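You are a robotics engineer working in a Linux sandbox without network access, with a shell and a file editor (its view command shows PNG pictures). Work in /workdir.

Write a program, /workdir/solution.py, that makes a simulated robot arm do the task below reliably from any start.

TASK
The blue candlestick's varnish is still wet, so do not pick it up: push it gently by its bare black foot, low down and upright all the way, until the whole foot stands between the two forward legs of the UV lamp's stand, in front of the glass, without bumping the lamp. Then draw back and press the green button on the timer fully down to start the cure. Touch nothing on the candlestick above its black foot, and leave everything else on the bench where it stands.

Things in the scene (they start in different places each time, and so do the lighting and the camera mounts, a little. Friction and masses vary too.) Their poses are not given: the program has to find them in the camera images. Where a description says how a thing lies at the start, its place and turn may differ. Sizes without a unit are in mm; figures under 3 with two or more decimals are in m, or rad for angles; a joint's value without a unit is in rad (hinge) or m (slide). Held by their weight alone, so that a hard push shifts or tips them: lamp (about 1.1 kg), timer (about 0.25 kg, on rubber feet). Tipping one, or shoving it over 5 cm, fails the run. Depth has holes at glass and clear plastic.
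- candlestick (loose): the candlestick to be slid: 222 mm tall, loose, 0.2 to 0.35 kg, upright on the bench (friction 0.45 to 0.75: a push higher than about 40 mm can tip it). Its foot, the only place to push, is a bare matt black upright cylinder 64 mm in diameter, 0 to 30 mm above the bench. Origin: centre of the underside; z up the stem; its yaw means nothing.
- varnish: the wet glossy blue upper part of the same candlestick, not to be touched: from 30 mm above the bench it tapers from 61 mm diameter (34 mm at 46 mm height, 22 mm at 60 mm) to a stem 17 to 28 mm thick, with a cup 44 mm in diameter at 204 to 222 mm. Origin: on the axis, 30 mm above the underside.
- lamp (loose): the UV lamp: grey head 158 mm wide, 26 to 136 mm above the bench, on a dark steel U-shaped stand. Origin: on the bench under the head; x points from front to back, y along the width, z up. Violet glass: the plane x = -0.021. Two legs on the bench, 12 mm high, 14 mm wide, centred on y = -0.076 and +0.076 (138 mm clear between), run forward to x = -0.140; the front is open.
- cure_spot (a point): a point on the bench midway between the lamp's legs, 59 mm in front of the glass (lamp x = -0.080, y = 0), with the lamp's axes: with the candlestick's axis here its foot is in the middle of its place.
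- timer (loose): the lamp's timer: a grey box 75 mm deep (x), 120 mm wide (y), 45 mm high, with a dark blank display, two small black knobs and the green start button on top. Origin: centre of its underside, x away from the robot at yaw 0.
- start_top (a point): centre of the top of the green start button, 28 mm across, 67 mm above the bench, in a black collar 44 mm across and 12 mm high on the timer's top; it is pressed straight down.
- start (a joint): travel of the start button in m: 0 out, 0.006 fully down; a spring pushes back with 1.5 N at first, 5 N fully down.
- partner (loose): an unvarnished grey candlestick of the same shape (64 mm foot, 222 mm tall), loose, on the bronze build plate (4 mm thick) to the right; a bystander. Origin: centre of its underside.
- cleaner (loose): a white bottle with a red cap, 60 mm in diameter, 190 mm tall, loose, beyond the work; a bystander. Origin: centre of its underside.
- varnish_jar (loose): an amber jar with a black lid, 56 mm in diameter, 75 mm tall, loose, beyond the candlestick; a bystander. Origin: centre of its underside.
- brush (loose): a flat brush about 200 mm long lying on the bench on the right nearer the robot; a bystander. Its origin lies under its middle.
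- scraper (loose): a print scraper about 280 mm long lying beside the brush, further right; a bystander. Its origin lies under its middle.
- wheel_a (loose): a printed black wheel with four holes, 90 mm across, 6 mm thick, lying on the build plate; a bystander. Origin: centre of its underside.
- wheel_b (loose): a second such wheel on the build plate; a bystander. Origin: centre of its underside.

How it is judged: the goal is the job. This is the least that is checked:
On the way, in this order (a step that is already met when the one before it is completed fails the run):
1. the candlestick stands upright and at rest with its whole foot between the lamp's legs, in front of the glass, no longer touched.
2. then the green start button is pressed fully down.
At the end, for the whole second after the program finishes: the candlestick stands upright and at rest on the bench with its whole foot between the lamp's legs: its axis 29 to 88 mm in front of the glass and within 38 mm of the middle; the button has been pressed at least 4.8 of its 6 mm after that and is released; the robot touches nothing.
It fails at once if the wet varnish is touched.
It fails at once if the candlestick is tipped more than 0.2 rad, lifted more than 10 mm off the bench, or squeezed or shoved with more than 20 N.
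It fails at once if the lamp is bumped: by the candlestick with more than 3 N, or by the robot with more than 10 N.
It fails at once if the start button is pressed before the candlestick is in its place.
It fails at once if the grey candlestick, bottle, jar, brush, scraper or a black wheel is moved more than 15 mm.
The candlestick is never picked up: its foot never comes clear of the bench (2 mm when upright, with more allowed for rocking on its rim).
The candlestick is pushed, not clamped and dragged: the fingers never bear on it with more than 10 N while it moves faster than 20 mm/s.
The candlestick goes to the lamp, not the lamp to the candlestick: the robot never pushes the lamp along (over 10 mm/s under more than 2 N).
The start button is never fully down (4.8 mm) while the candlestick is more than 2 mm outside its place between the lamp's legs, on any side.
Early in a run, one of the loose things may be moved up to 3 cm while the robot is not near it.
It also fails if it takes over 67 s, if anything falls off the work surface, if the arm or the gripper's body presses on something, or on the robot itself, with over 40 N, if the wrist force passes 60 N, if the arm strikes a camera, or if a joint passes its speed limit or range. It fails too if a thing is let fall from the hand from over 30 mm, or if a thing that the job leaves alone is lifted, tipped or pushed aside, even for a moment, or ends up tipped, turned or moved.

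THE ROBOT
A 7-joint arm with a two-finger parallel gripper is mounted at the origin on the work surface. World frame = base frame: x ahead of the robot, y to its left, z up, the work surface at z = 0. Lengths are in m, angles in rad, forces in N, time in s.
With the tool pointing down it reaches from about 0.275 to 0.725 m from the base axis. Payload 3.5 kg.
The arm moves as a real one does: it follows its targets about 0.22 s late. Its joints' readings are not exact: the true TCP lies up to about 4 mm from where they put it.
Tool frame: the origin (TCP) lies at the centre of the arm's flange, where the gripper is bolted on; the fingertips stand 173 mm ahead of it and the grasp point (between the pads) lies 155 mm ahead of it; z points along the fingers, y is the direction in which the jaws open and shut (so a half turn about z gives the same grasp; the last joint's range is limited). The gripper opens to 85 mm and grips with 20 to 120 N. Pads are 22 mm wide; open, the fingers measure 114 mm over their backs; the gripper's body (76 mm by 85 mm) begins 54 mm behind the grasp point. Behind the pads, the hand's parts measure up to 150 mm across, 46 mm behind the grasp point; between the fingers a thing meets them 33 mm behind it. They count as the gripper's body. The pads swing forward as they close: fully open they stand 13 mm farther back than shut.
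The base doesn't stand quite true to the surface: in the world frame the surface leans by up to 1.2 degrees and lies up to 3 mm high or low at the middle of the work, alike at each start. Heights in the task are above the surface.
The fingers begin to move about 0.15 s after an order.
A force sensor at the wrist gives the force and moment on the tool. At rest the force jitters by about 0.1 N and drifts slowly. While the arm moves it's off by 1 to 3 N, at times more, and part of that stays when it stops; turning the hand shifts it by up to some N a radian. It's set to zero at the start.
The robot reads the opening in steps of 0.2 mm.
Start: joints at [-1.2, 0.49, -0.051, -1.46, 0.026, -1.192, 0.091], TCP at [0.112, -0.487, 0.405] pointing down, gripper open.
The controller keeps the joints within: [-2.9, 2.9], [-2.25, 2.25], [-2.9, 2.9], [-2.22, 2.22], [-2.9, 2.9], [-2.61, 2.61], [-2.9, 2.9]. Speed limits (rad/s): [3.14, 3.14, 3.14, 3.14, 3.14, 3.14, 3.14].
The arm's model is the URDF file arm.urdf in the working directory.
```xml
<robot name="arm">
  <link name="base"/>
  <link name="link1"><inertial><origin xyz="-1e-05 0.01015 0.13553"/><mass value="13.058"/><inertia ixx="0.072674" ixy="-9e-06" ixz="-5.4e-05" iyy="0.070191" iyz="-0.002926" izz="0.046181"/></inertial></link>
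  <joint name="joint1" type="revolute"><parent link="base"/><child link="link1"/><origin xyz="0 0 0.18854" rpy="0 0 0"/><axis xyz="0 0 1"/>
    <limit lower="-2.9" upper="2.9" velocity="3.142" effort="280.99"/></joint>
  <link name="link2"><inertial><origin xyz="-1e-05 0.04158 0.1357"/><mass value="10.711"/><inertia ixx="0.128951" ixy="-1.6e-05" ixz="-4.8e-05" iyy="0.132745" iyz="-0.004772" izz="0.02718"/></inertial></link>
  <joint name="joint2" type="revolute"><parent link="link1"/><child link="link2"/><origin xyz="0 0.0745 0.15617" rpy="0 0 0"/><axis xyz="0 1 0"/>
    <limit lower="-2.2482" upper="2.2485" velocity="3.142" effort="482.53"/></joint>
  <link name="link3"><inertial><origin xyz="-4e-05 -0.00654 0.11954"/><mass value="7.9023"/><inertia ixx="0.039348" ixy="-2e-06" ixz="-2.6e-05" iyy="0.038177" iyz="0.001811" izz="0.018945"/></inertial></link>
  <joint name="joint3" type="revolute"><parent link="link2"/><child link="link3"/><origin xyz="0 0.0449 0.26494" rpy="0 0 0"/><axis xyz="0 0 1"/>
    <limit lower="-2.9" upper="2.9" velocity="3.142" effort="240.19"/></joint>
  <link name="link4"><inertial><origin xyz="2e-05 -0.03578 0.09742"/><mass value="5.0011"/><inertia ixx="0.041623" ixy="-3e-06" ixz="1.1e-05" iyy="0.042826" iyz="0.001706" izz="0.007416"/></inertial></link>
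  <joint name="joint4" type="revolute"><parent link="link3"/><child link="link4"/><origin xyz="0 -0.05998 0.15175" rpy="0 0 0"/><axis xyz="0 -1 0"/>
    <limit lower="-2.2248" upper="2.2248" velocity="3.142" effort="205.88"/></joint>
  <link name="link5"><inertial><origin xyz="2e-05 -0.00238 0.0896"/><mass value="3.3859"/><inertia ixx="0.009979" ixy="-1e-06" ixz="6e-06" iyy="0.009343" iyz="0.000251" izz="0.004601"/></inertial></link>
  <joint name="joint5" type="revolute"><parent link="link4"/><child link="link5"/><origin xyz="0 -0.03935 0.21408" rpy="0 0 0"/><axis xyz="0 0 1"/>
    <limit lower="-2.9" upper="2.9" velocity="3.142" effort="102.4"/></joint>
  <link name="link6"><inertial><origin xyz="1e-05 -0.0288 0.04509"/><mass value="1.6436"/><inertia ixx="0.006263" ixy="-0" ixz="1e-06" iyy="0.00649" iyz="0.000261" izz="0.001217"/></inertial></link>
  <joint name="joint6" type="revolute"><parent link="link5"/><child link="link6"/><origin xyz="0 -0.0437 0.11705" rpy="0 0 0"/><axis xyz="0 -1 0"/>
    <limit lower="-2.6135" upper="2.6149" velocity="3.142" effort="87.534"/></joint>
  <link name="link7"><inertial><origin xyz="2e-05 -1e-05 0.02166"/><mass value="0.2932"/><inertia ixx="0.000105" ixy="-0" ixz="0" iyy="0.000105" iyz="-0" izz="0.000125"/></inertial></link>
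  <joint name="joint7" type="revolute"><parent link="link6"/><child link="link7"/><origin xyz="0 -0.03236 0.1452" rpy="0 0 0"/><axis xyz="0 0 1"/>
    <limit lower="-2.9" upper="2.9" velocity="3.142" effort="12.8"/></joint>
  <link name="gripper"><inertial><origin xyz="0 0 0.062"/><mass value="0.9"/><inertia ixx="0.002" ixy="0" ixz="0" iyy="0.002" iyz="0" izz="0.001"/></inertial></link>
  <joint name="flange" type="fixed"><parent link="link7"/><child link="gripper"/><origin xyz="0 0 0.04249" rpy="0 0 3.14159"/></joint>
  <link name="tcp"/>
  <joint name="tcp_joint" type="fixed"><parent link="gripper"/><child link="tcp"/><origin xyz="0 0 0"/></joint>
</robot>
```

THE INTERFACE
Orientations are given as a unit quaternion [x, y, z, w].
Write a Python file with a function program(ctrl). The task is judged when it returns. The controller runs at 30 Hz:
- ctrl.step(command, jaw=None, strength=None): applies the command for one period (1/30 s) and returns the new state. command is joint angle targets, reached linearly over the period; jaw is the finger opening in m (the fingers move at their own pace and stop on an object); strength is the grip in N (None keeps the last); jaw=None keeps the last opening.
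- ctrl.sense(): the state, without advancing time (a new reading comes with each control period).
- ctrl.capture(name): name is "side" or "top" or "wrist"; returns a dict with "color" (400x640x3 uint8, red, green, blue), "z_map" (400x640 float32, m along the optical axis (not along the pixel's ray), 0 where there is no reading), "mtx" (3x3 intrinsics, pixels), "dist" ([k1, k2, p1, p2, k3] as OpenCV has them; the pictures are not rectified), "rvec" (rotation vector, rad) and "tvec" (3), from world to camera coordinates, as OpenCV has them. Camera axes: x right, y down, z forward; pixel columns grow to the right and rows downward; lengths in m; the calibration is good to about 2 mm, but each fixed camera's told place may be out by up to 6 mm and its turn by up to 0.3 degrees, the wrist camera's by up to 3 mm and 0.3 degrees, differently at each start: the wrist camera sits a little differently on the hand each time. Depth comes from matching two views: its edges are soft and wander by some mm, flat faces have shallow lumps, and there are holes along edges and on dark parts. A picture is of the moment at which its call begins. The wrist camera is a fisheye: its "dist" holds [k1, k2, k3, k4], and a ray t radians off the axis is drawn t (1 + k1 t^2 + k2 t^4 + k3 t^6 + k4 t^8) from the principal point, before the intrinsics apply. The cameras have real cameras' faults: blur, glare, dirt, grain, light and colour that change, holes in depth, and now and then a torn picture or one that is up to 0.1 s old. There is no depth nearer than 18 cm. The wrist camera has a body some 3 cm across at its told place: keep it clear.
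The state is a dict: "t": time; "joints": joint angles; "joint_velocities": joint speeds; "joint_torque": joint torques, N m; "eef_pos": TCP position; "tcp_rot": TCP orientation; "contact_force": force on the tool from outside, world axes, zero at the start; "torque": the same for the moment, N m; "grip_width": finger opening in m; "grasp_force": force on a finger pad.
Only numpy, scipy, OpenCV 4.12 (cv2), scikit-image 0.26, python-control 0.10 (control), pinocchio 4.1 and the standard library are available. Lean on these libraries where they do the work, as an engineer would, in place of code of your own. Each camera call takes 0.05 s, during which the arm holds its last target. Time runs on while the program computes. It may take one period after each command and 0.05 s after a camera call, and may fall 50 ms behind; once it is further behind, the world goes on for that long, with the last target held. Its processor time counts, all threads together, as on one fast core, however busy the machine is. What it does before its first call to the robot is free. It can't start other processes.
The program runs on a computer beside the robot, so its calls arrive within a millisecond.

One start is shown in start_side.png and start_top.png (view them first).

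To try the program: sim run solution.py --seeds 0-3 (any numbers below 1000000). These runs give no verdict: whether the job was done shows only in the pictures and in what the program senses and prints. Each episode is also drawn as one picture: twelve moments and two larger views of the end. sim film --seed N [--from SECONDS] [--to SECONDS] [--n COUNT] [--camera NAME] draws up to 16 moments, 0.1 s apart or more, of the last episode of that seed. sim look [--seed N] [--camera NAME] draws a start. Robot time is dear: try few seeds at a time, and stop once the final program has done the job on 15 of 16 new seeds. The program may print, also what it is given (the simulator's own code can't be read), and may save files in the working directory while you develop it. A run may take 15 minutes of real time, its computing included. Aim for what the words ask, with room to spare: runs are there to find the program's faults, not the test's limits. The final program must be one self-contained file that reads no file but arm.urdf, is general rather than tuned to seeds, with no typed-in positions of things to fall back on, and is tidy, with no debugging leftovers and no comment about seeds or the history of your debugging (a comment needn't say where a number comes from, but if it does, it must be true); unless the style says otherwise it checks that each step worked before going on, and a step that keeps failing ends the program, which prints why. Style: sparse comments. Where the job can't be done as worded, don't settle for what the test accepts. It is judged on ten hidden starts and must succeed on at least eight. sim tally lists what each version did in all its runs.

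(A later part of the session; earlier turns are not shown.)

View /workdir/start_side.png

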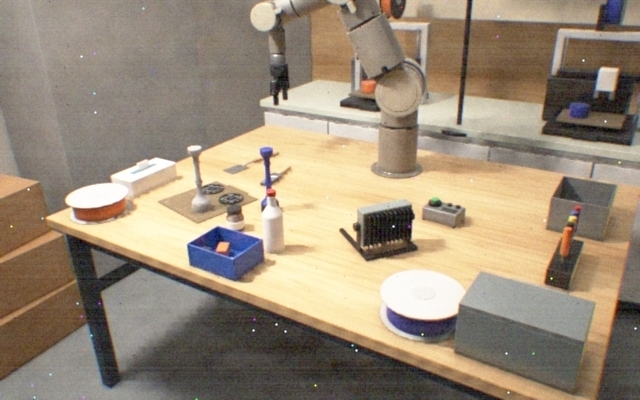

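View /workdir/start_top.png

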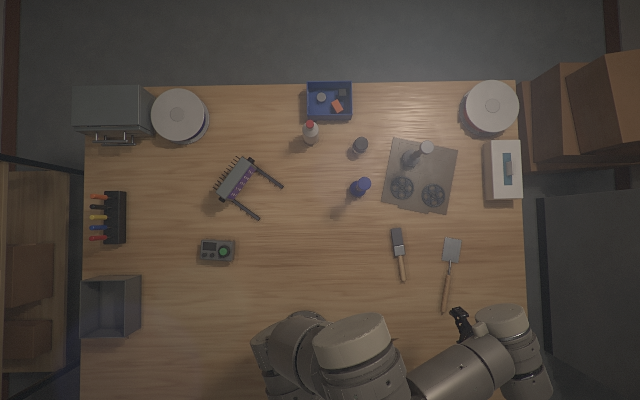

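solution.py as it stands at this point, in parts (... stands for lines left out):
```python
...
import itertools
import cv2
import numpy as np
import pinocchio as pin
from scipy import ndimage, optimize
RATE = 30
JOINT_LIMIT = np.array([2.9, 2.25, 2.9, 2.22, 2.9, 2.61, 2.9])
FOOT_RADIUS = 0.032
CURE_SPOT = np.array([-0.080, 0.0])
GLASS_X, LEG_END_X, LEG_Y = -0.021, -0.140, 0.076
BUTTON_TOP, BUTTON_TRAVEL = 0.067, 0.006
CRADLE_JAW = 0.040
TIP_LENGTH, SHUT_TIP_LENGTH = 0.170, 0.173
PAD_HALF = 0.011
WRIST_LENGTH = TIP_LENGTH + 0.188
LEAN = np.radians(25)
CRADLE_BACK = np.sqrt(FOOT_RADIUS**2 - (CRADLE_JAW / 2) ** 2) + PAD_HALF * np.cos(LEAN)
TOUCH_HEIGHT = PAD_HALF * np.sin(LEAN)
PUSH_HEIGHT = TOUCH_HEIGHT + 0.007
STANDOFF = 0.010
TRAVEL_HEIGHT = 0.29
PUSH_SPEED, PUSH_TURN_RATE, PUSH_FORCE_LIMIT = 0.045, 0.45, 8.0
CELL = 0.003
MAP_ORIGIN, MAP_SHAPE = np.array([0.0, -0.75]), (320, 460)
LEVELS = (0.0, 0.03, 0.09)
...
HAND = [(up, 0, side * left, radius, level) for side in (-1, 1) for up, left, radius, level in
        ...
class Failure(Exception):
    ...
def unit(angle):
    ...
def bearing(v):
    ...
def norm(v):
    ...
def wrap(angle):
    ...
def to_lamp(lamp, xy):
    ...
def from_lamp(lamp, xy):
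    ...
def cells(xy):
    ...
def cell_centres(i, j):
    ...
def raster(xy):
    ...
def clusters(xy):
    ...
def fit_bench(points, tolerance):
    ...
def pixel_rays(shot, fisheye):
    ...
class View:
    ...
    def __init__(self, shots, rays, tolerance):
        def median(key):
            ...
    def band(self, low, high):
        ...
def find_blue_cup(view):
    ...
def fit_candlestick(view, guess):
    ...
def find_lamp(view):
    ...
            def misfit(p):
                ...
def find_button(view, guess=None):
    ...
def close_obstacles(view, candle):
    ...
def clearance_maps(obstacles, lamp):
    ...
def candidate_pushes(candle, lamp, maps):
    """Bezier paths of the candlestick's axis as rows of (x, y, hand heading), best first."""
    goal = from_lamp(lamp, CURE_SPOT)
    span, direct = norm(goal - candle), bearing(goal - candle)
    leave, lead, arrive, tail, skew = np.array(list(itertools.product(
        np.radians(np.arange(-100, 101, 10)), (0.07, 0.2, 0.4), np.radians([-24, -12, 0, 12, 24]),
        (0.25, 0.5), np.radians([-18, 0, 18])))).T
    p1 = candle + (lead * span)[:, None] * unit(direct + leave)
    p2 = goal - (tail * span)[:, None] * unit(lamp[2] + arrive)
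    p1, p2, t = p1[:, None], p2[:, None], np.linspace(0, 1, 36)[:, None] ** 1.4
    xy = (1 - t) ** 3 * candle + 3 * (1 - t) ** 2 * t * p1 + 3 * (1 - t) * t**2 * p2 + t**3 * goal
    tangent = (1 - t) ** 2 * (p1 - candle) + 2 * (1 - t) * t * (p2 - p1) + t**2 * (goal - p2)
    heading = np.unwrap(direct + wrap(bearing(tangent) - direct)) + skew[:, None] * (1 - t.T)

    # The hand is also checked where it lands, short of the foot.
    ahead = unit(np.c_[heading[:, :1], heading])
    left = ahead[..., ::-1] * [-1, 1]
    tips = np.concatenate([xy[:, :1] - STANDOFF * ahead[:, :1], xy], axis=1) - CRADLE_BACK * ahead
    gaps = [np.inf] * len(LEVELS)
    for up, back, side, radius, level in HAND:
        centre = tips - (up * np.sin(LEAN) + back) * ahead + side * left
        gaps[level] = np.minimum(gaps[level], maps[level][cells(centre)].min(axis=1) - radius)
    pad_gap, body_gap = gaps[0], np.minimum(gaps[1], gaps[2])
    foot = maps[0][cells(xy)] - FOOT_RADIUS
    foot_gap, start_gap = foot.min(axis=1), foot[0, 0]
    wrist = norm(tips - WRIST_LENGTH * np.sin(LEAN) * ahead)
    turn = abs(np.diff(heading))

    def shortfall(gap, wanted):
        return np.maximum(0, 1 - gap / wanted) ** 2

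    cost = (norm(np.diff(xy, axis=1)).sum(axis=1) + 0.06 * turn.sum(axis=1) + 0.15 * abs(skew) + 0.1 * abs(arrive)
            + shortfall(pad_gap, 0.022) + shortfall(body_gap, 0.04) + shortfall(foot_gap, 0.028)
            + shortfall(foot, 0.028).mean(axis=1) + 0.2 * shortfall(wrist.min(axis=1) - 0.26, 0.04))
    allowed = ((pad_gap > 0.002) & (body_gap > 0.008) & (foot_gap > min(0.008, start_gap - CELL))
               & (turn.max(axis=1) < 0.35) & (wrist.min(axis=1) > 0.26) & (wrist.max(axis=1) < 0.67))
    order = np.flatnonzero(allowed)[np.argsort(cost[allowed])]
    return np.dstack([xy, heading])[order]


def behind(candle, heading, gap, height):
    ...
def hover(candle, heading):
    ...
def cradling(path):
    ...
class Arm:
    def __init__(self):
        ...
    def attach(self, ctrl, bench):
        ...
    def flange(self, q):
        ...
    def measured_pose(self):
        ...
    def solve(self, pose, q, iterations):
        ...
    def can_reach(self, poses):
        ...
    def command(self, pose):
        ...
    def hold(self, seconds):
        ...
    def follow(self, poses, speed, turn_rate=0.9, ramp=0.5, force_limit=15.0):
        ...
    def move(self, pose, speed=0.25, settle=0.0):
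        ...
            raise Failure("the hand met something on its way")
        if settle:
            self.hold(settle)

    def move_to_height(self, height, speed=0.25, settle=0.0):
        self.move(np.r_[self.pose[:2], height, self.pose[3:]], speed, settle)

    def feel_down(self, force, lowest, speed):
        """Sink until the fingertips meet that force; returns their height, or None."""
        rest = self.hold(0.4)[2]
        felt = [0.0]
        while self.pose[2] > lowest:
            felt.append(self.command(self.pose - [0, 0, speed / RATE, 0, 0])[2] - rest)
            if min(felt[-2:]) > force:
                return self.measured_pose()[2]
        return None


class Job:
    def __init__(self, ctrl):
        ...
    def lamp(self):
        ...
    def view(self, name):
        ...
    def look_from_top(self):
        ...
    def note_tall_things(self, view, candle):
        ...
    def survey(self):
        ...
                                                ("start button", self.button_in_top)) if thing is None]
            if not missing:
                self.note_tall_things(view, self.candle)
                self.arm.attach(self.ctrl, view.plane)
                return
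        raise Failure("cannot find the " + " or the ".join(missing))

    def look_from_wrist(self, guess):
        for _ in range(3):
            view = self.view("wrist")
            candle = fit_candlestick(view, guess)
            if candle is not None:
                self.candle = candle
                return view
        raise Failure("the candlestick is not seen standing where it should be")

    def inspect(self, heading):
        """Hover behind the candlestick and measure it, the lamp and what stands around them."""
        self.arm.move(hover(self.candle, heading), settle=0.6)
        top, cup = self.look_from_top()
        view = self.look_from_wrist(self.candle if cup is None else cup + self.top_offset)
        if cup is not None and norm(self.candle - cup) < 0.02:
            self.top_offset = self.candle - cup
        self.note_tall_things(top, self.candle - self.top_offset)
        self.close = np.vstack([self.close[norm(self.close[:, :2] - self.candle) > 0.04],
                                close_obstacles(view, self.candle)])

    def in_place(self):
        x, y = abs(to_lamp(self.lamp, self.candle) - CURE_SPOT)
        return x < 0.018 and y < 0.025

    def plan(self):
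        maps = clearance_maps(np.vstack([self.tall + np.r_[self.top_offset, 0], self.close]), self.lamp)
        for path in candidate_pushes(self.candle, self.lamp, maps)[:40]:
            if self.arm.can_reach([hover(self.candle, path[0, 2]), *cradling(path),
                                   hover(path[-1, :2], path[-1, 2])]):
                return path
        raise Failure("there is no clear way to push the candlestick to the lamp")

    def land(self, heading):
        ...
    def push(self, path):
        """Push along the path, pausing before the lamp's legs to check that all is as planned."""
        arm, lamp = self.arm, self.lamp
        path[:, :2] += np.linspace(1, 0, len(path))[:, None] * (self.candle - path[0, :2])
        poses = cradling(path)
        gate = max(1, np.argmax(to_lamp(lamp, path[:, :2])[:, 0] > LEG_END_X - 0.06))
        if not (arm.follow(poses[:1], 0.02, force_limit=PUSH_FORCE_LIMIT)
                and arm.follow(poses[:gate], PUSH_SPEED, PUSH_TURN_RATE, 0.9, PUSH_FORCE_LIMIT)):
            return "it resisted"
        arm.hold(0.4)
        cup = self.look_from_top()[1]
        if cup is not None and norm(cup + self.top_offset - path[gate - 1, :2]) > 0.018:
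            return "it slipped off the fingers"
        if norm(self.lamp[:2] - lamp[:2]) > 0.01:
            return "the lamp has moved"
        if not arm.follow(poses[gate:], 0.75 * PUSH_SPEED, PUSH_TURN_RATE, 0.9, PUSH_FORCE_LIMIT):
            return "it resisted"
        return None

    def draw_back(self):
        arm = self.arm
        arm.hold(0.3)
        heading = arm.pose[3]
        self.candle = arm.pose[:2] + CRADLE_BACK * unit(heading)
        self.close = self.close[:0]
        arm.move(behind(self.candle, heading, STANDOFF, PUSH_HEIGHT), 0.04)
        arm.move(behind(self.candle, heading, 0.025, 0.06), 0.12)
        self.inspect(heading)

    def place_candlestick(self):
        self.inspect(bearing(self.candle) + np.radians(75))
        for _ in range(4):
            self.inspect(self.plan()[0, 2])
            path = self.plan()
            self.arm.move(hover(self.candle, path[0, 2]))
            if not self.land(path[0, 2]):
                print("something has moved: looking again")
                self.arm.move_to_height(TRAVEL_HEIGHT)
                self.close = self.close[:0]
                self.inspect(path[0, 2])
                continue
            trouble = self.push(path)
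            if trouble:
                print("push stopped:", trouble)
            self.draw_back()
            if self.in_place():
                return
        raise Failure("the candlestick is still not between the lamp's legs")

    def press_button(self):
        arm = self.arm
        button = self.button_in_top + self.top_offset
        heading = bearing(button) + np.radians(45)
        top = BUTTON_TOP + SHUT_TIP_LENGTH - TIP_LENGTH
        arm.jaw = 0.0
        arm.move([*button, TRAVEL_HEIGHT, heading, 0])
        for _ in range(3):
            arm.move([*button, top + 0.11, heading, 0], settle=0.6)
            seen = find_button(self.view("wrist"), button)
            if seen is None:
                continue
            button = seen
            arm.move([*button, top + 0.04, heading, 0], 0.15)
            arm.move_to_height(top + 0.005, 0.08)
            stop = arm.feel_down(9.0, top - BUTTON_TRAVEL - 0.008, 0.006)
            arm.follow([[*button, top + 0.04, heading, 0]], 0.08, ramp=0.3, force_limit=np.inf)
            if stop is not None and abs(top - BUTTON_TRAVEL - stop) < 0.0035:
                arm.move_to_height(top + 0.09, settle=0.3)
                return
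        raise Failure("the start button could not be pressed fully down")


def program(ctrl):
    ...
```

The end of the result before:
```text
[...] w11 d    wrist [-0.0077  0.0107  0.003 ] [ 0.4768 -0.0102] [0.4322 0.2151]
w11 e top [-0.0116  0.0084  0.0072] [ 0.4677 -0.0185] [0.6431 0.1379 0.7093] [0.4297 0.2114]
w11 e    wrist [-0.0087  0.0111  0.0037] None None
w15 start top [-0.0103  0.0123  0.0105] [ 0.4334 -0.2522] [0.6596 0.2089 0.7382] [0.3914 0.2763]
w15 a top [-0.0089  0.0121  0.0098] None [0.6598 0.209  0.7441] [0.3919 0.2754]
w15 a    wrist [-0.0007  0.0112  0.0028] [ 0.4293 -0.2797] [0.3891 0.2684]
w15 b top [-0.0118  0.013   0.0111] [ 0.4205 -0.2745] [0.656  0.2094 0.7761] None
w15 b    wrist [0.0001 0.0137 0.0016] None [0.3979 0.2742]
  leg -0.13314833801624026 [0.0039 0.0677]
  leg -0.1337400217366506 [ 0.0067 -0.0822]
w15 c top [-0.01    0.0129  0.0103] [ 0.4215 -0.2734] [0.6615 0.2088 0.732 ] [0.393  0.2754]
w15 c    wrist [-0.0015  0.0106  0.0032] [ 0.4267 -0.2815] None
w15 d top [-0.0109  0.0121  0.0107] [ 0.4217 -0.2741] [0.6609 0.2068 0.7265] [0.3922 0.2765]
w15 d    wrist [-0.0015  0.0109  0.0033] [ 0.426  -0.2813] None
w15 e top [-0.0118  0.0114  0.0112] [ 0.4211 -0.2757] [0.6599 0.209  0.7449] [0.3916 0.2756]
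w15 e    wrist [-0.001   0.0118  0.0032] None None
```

```bash
cd /workdir; cat > hook.py <<'E'

import pickle, time
_program = program
def program(ctrl):
    np.set_printoptions(precision=4, suppress=True, linewidth=150)
    L = dict(steps=[], shots=[], plans=[])
    class C:
        def sense(s): return ctrl.sense()
        def step(s, q, jaw=None, strength=None):
            r = ctrl.step(q, jaw=jaw, strength=strength); L['steps'].append((q, r)); return r
        def capture(s, n):
            c = ctrl.capture(n); L['shots'].append((ctrl.sense()['t'], n, c)); return c
    def trace(cls, name, show):
        f = getattr(cls, name)
        def g(self, *a, **k):
            r = f(self, *a, **k); print('%.1f' % ctrl.sense()['t'], name, *show(self, r)); return r
        setattr(cls, name, g)
    trace(Job, 'inspect', lambda s, r: (s.candle, 'lamp', s.lamp, 'off', s.top_offset, 'rel', to_lamp(s.lamp, s.candle)))
    trace(Job, 'land', lambda s, r: (r, s.candle, s.arm.bench))
    trace(Job, 'push', lambda s, r: (r, 'rel', to_lamp(s.lamp, s.arm.pose[:2] + CRADLE_BACK * unit(s.arm.pose[3]))))
    trace(Arm, 'feel_down', lambda s, r: (r, s.bench))
    def pl(s, r):
        L['plans'].append((s.tall + np.r_[s.top_offset, 0], s.close, s.lamp, r)); return (np.degrees(r[[0, -1], 2]).round(),)
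    trace(Job, 'plan', pl)
    try: _program(C())
    finally:
        k = int(time.time() * 1000) % 10**8; print('log', k); pickle.dump(L, open(f'd/r_{k}.pkl', 'wb'))
E
cat > dev.sh <<'E'
cat solution.py hook.py > dbg.py; sim run dbg.py --seeds $1 | tee out.txt
awk '/^seed .*: /{s=$2; sub(":","",s)} /^ +log /{system("mv d/r_"$2".pkl d/r"s".pkl")}' out.txt
E
cat > show.py <<'E'
import sys,pickle,numpy as np,solution as S
import matplotlib; matplotlib.use('Agg'); import matplotlib.pyplot as plt
n=len(sys.argv)-1
fig,ax=plt.subplots(n,3,figsize=(21,6*n),squeeze=False)
for a,s in zip(ax,sys.argv[1:]):
    L=pickle.load(open(f'd/r{s}.pkl','rb'))
    if L['plans']:
        tall,close,lamp,p=L['plans'][-1];o=np.vstack([tall,close]);o=o[np.argsort(o[:,2])]
        a[0].scatter(o[:,0],o[:,1],c=o[:,2],s=1,vmin=0,vmax=.1,cmap='turbo')
        for sg in(1,-1):a[0].plot(*S.from_lamp(lamp,np.array([[-.14,.076*sg],[-.021,.076*sg],[-.021,0]])).T,'k',lw=3)
        a[0].plot(p[:,0],p[:,1],'b')
        for r in p[[0,9,18,27,35]]:
            a[0].add_patch(plt.Circle(r[:2],.032,fill=False,color='b'));d=S.unit(r[2]);l=d[::-1]*[-1,1]
            for up,b,y,rad,lv in S.HAND:
                if lv==0 or (r==p[0]).all():a[0].add_patch(plt.Circle(r[:2]-(S.CRADLE_BACK+up*np.sin(S.LEAN)+b)*d+y*l,rad,fill=False,color='rgy'[lv],lw=.6))
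        a[0].set_aspect('equal');a[0].set_xlim(.2,.85);a[0].set_ylim(-.5,.35);a[0].set_title(s)
    t=[r['t'] for _,r in L['steps']]
    a[1].plot(t,[r['contact_force'] for _,r in L['steps']],lw=.7);a[1].plot(t,[r['grasp_force'] for _,r in L['steps']],'k');a[1].grid()
    a[2].plot(t,[r['joints'] for _,r in L['steps']]);a[2].grid()
plt.tight_layout();plt.savefig('m.png',dpi=80)
E
bash dev.sh 4,15; python3 show.py 4 15
```

View /workdir/m.png

```text
seed 4: ran (40.3 s, 0.95 s of it while the program computed)
  peaks (forces smoothed over 0.04 s; joint_speed as a share of its limit): {'wrist_N': 20.17, 'joint_speed': 0.2}
  printed:
    3.9 inspect [ 0.5036 -0.0804] lamp [0.6496 0.2073 0.6917] off [0.0064 0.0003] rel [-0.296  -0.1285]
    4.0 plan [100.  40.]
    6.2 inspect [ 0.4938 -0.0638] lamp [0.6478 0.2087 0.6867] off [0.0045 0.002 ] rel [-0.2919 -0.113 ]
    6.3 plan [87. 39.]
    13.3 feel_down 0.0075000110033695 [-0.0094  0.0096  0.0015]
    14.0 land True [ 0.4927 -0.0636] [-0.0094  0.0096  0.0043]
    24.3 push None rel [-0.0802 -0.0004]
    29.1 inspect [0.5882 0.1581] lamp [0.6466 0.2142 0.7474] off [0.0062 0.003 ] rel [-0.0809 -0.0014]
    37.0 feel_down 0.06426916389390983 [-0.0094  0.0096  0.0043]
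    done: the candlestick is under the lamp and the timer is started
    log 20934830
seed 15: ran (7.52 s, 0.44 s of it while the program computed)
  peaks (forces smoothed over 0.04 s; joint_speed as a share of its limit): {'wrist_N': 0.74, 'joint_speed': 0.35}
  printed:
    3.2 inspect [ 0.4258 -0.2826] lamp [0.6649 0.1992 0.7262] off [ 0.0038 -0.0082] rel [-0.4987 -0.2015]
    3.3 plan [-21.  54.]
    6.1 inspect [ 0.4219 -0.2831] lamp [0.6634 0.1995 0.7279] off [ 0.0011 -0.0092] rel [-0.5014 -0.1996]
    stopped: there is no clear way to push the candlestick to the lamp
    log 20881596
seed 4 drawn, picture: /workdir/pics/film_8_4.png
seed 15 drawn, picture: /workdir/pics/film_8_15.png
2 run
```

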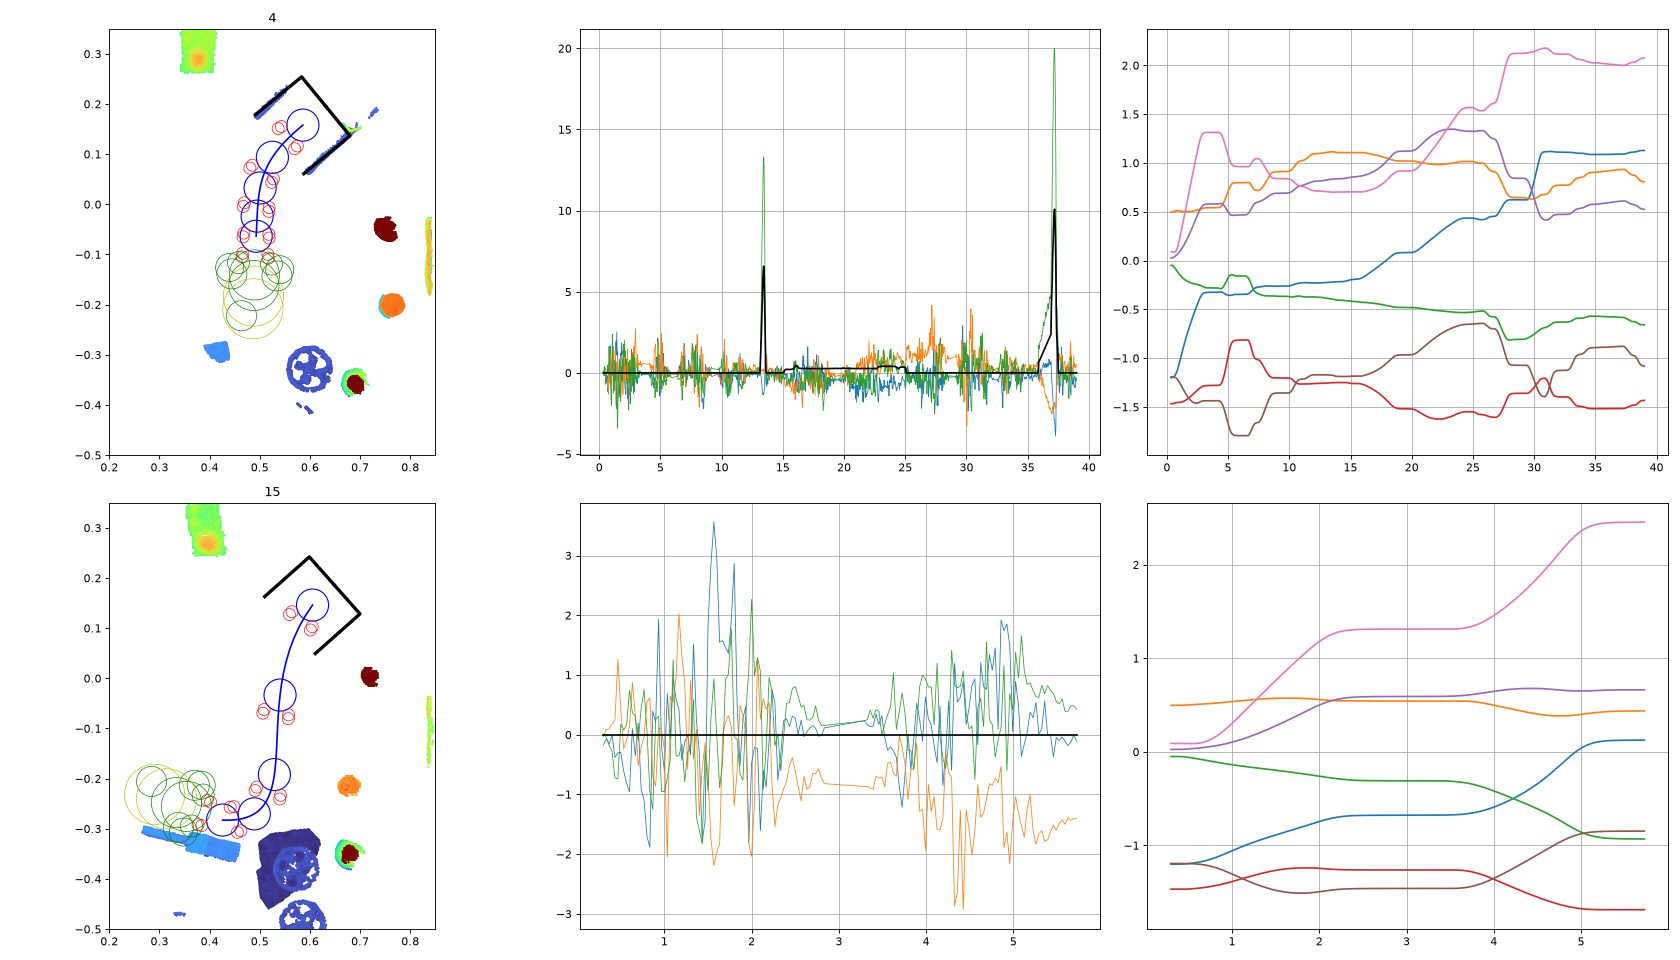

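View /workdir/pics/film_8_4.png

```bash
cd /workdir; cat > t2.py <<'E'
import pickle,numpy as np,solution as S
import matplotlib; matplotlib.use('Agg'); import matplotlib.pyplot as plt
fig,ax=plt.subplots(2,3,figsize=(21,14));ax=ax.ravel()
L=pickle.load(open('d/r15.pkl','rb'));W=[c for t,n,c in L['shots'] if n=='wrist']
for i in range(2):
    v=S.View(W[3*i:3*i+3],S.pixel_rays(W[0],1),.0012);c=S.fit_candlestick(v,np.array([.425,-.28]));o=S.close_obstacles(v,c)
    ax[i].scatter(*o.T[:2],c=o[:,2],s=2,vmin=0,vmax=.03,cmap='turbo');ax[i].add_patch(plt.Circle(c,.032,fill=False));ax[i].set_aspect('equal');ax[i].set_xlim(.25,.65);ax[i].set_ylim(-.5,-.1)
ax[2].imshow(W[4]['color'])
L=pickle.load(open('d/r4.pkl','rb'));t=np.array([r['t'] for _,r in L['steps']]);g=np.array([r['grasp_force'] for _,r in L['steps']]);f=np.array([r['contact_force'] for _,r in L['steps']]);z=np.array([r['eef_pos'][2] for _,r in L['steps']])
for a,(t0,t1) in zip(ax[3:],((12,14.2),(14,26),(35,38))):
    m=(t>t0)&(t<t1);a.plot(t[m],g[m],'k.-');a.grid()
    if t0!=14:a.plot(t[m],f[m,2],'g.-');a.plot(t[m],1000*(z[m]-z[m].min()),'r.-')
plt.tight_layout();plt.savefig('m.png',dpi=80)
E
python3 t2.py
```

View /workdir/m.png

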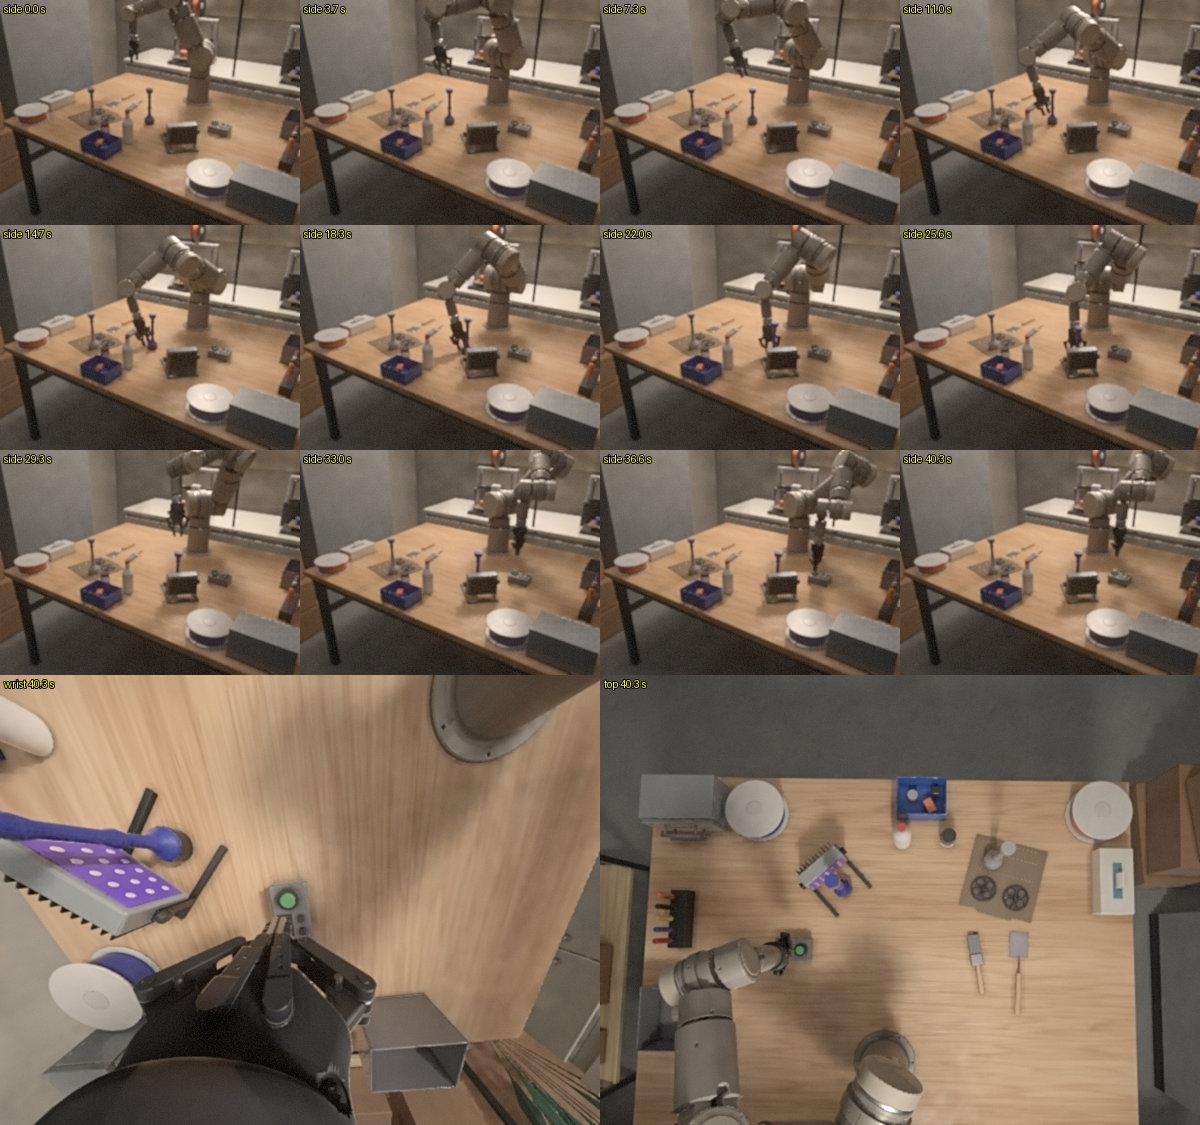

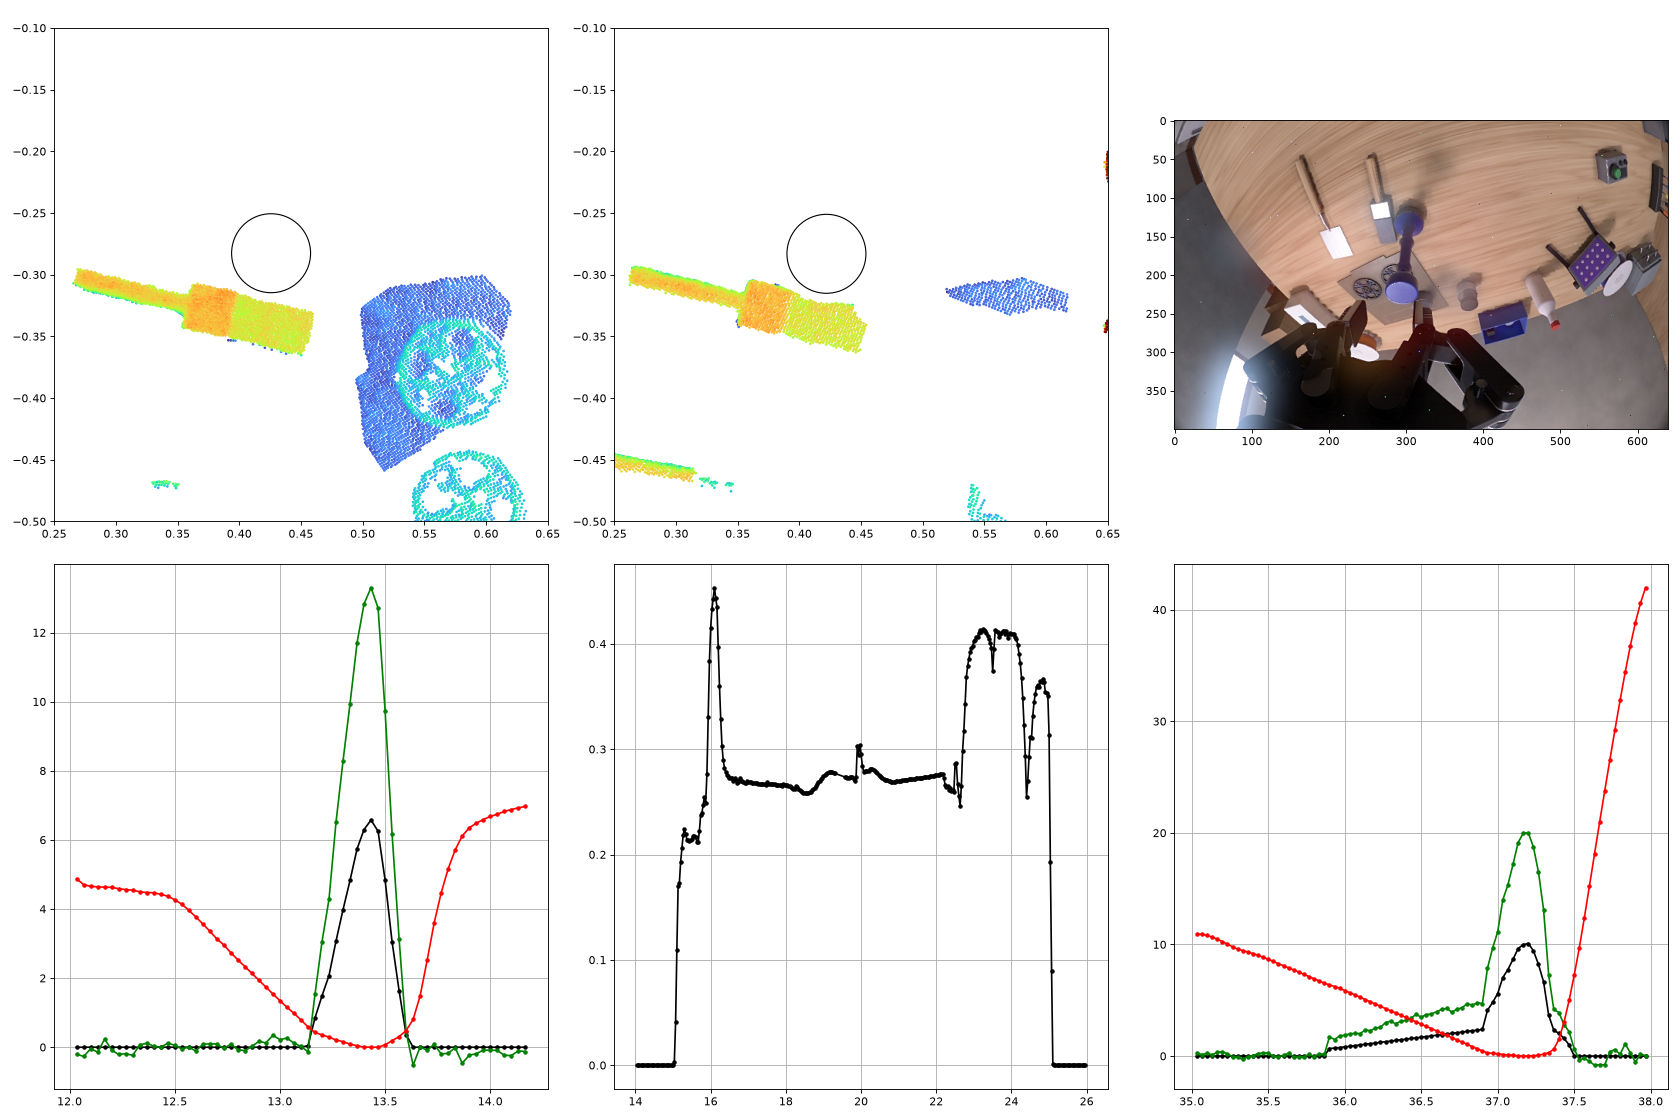

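```bash
cd /workdir; cat > p1.py <<'E'
s=open('solution.py').read()
def rep(a,b):
    global s
    assert s.count(a)==1,a
    s=s.replace(a,b)
def between(a,b,new):
    global s
    i=s.index(a);j=s.index(b,i);s=s[:i]+new+s[j:]
between('HAND = [','HAND += ','''HAND = [(up, back, side * left, radius, level) for side in (-1, 1) for up, back, left, radius, level in
        [(0, -0.006, 0.024, 0.006, 0), (0, 0.006, 0.024, 0.006, 0), (0.018, 0.006, 0.024, 0.007, 0),
         (0.045, 0, 0.033, 0.022, 1), (0.07, 0, 0.05, 0.028, 1), (0.10, 0, 0.045, 0.03, 1)]]
''')
rep("np.radians(np.arange(-100, 101, 10)), (0.07, 0.2, 0.4)","np.radians(np.arange(-110, 111, 10)), (0.07, 0.13, 0.22, 0.4)")
rep("(0.25, 0.5), np.radians([-18, 0, 18])","(0.25, 0.5), np.radians([-20, -10, 0, 10, 20])")
rep("(pad_gap > 0.002)","(pad_gap > 0.001)")
between('    def feel_down','class Job','''    def feel_down(self, force, lowest, speed=0.006):
        """Sink until that force is met; returns the heights of first touch and of the stop, or None."""
        rest = self.hold(0.4)[2]
        felt, touch = [0.0], None
        while self.pose[2] > lowest:
            felt.append(self.command(self.pose - [0, 0, speed / RATE, 0, 0])[2] - rest)
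            height = self.measured_pose()[2]
            if felt[-1] < 0.9:
                touch = None
            elif touch is None:
                touch = height
            if min(felt[-2:]) > force:
                self.command(np.r_[self.pose[:2], height, self.pose[3:]])
                return touch, height
        return None


''')
rep('''                self.candle = candle
                return view
''','''                self.candle = candle
                bare = raster(view.xy[view.solid & (view.h < 0.0015)])[cells(self.close[:, :2])] > 0
                self.close = np.vstack([self.close[~bare & (norm(self.close[:, :2] - candle) > 0.04)],
                                        close_obstacles(view, candle)])
                return view
''')
rep('''    def look_from_wrist(self, guess):
''','''    def look_from_wrist(self, guess):
        """Update the candlestick and what stands around it; returns the view."""
''')
rep("        view = self.look_from_wrist(self.candle if","        self.look_from_wrist(self.candle if")
between("        self.close = np.vstack([self.close[norm","\n    def in_place","")
between('    def plan(self)','    def push(','''    def plan(self, heading=None):
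        """The best push within reach, setting out near the heading if one is given; None if there is none."""
        maps = clearance_maps(np.vstack([self.tall + np.r_[self.top_offset, 0], self.close]), self.lamp)
        paths = candidate_pushes(self.candle, self.lamp, maps)
        if heading is not None:
            paths = paths[abs(paths[:, 0, 2] - heading) < 0.2]
        for path in paths[:40]:
            if self.arm.can_reach([hover(self.candle, path[0, 2]), *cradling(path),
                                   hover(path[-1, :2], path[-1, 2])]):
                return path
        return None

    def approach(self):
        """Come down behind the stem and plan from close by; None if no clear push is found."""
        arm, path = self.arm, self.plan()
        if path is None:
            return None
        self.inspect(path[0, 2])
        path = self.plan()
        if path is None:
            return None
        heading = path[0, 2]
        arm.move(hover(self.candle, heading))
        arm.move(behind(self.candle, heading, 0.03, 0.13), 0.18, settle=0.6)
        view = self.look_from_wrist(self.candle)
        self.look_from_top()
        arm.raise_bench((view.plane - arm.bench) @ [*self.candle, 1])
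        return self.plan(heading)

    def land(self, heading):
        """Set the fingertips down behind the foot, feeling for the bench to fix their height."""
        arm = self.arm
        arm.move(behind(self.candle, heading, STANDOFF, 0.05), 0.15)
        arm.move_to_height(TOUCH_HEIGHT + 0.008, 0.07)
        contact = arm.feel_down(2.5, TOUCH_HEIGHT - 0.009)
        if contact is None:
            raise Failure("the fingertips did not find the bench")
        arm.raise_bench(contact[1] - TOUCH_HEIGHT)
        arm.lift_off(PUSH_HEIGHT)
        arm.hold(0.4)

''')
rep("        path[:, :2] += np.linspace(1, 0, len(path))[:, None] * (self.candle - path[0, :2])\n","")
rep('''pausing before the lamp's legs to check that all is as planned."""''','''with a check before the lamp's legs; returns what went wrong, if anything."""''')
rep("        self.close = self.close[:0]\n        arm.move(behind(self.candle, heading, STANDOFF, PUSH","        arm.move(behind(self.candle, heading, STANDOFF, PUSH")
between('    def place_candlestick','    def press_button','''    def place_candlestick(self):
        self.inspect(bearing(self.candle) + np.radians(75))
        for _ in range(4):
            path = self.approach()
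            if path is None:
                trouble = "there is no clear way to push it"
                self.arm.move_to_height(TRAVEL_HEIGHT)
                self.inspect(self.arm.pose[3])
            else:
                self.land(path[0, 2])
                trouble = self.push(path) or "it did not end between the lamp's legs"
                self.draw_back()
                if self.in_place():
                    return
            print("candlestick not placed yet:", trouble)
        raise Failure("gave up on the candlestick: " + trouble)

''')
between('            stop = arm.feel_down(9.0','                arm.move_to_height(top + 0.09','''            contact = arm.feel_down(7.5, top - BUTTON_TRAVEL - 0.008)
            arm.lift_off(top + 0.03)
            if contact is not None and abs(contact[0] - contact[1] - BUTTON_TRAVEL) < 0.0012:
''')
rep("arm.move_to_height(top + 0.005, 0.08)","arm.move_to_height(top + 0.007, 0.08)")
rep('''    def feel_down(''','''    def lift_off(self, height):
        self.follow([np.r_[self.pose[:2], height, self.pose[3:]]], 0.06, ramp=0.15, force_limit=np.inf)

    def raise_bench(self, rise):
        """Correct the bench's height without moving the hand."""
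        self.bench[2] += rise
        self.pose[2] -= rise

    def feel_down(''')
open('solution.py','w').write(s)
h=open('hook.py').read()
h=h.replace("L['plans'].append","if r is None: return ('none',)\n        L['plans'].append").replace("(r, s.candle, s.arm.bench)","(s.candle,)")
open('hook.py','w').write(h)
E
python3 p1.py; bash dev.sh 15,30,14; python3 show.py 15 30 14
```

View /workdir/m.png

```text
seed 15: ran (47.77 s, 0.78 s of it while the program computed)
  peaks (forces smoothed over 0.04 s; joint_speed as a share of its limit): {'wrist_N': 14.58, 'joint_speed': 0.36}
  printed:
    3.2 inspect [ 0.4259 -0.2826] lamp [0.665  0.1993 0.7262] off [ 0.0039 -0.0081] rel [-0.4987 -0.2015]
    3.4 plan [-23.  30.]
    6.2 inspect [ 0.4218 -0.2829] lamp [0.6632 0.1998 0.7259] off [ 0.0006 -0.0085] rel [-0.501  -0.2008]
    6.4 plan [-23.  42.]
    9.6 plan [-23.  53.]
    14.2 feel_down (np.float64(0.0027455094487680463), np.float64(0.0025425840545375286)) [-0.0101  0.0125  0.007 ]
    14.9 land [ 0.4211 -0.2818]
    31.6 push None rel [-0.0796 -0.0006]
    36.1 inspect [0.6065 0.1437] lamp [0.6623 0.1999 0.7263] off [ 0.0006 -0.0085] rel [-0.079  -0.0049]
    44.5 feel_down (np.float64(0.06929097060756764), np.float64(0.06316418501396777)) [-0.0101  0.0125  0.0049]
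    done: the candlestick is under the lamp and the timer is started
    log 21119837
seed 30: ran (40.37 s, 0.98 s of it while the program computed)
  peaks (forces smoothed over 0.04 s; joint_speed as a share of its limit): {'wrist_N': 17.43, 'joint_speed': 0.43}
  printed:
    4.2 inspect [0.4874 0.0071] lamp [0.6844 0.1577 0.9818] off [0.0065 0.0032] rel [-0.2347  0.0802]
    4.3 plan [-11.  56.]
    7.6 inspect [0.4855 0.0037] lamp [0.6832 0.1565 0.9837] off [0.0056 0.0014] rel [-0.2368  0.0799]
    7.7 plan [-11.  56.]
    10.8 plan [-11.  57.]
    14.7 feel_down (np.float64(0.007151718692445647), np.float64(0.00690099575291477)) [-0.0086  0.0102  0.0012]
    15.4 land [0.4858 0.005 ]
    24.4 push None rel [-0.08   -0.0005]
    28.9 inspect [0.6422 0.0897] lamp [0.6839 0.1569 0.9802] off [0.0056 0.0014] rel [-0.079  -0.0028]
    37.0 feel_down (np.float64(0.07086950976755525), np.float64(0.06476995750457261)) [-0.0086  0.0102  0.0035]
    done: the candlestick is under the lamp and the timer is started
    log 21106809
seed 14: ran (40.14 s, 0.86 s of it while the program computed)
  peaks (forces smoothed over 0.04 s; joint_speed as a share of its limit): {'wrist_N': 17.6, 'joint_speed': 0.26}
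  printed:
    4.2 inspect [ 0.6407 -0.1632] lamp [0.7176 0.1282 1.1588] off [ 0.0088 -0.0038] rel [-0.2978 -0.0462]
    4.3 plan [68. 66.]
    6.0 inspect [ 0.6405 -0.163 ] lamp [0.7007 0.1339 1.1502] off [ 0.0074 -0.0028] rel [-0.2956 -0.0663]
    6.1 plan [63. 66.]
    9.3 plan [63. 66.]
    13.5 feel_down (np.float64(0.005740953003912875), np.float64(0.005603967018149544)) [-0.0086  0.0088  0.0034]
    14.2 land [ 0.6396 -0.1623]
    23.8 push None rel [-0.0805  0.    ]
    28.4 inspect [0.6699 0.0615] lamp [0.7003 0.1342 1.1629] off [ 0.0074 -0.0028] rel [-0.0788 -0.001 ]
    36.9 feel_down (np.float64(0.07024498722987813), np.float64(0.06411984455319761)) [-0.0086  0.0088  0.0043]
    done: the candlestick is under the lamp and the timer is started
    log 21114484
seed 14 drawn, picture: /workdir/pics/film_11_14.png
seed 15 drawn, picture: /workdir/pics/film_11_15.png
seed 30 drawn, picture: /workdir/pics/film_11_30.png
3 run
```

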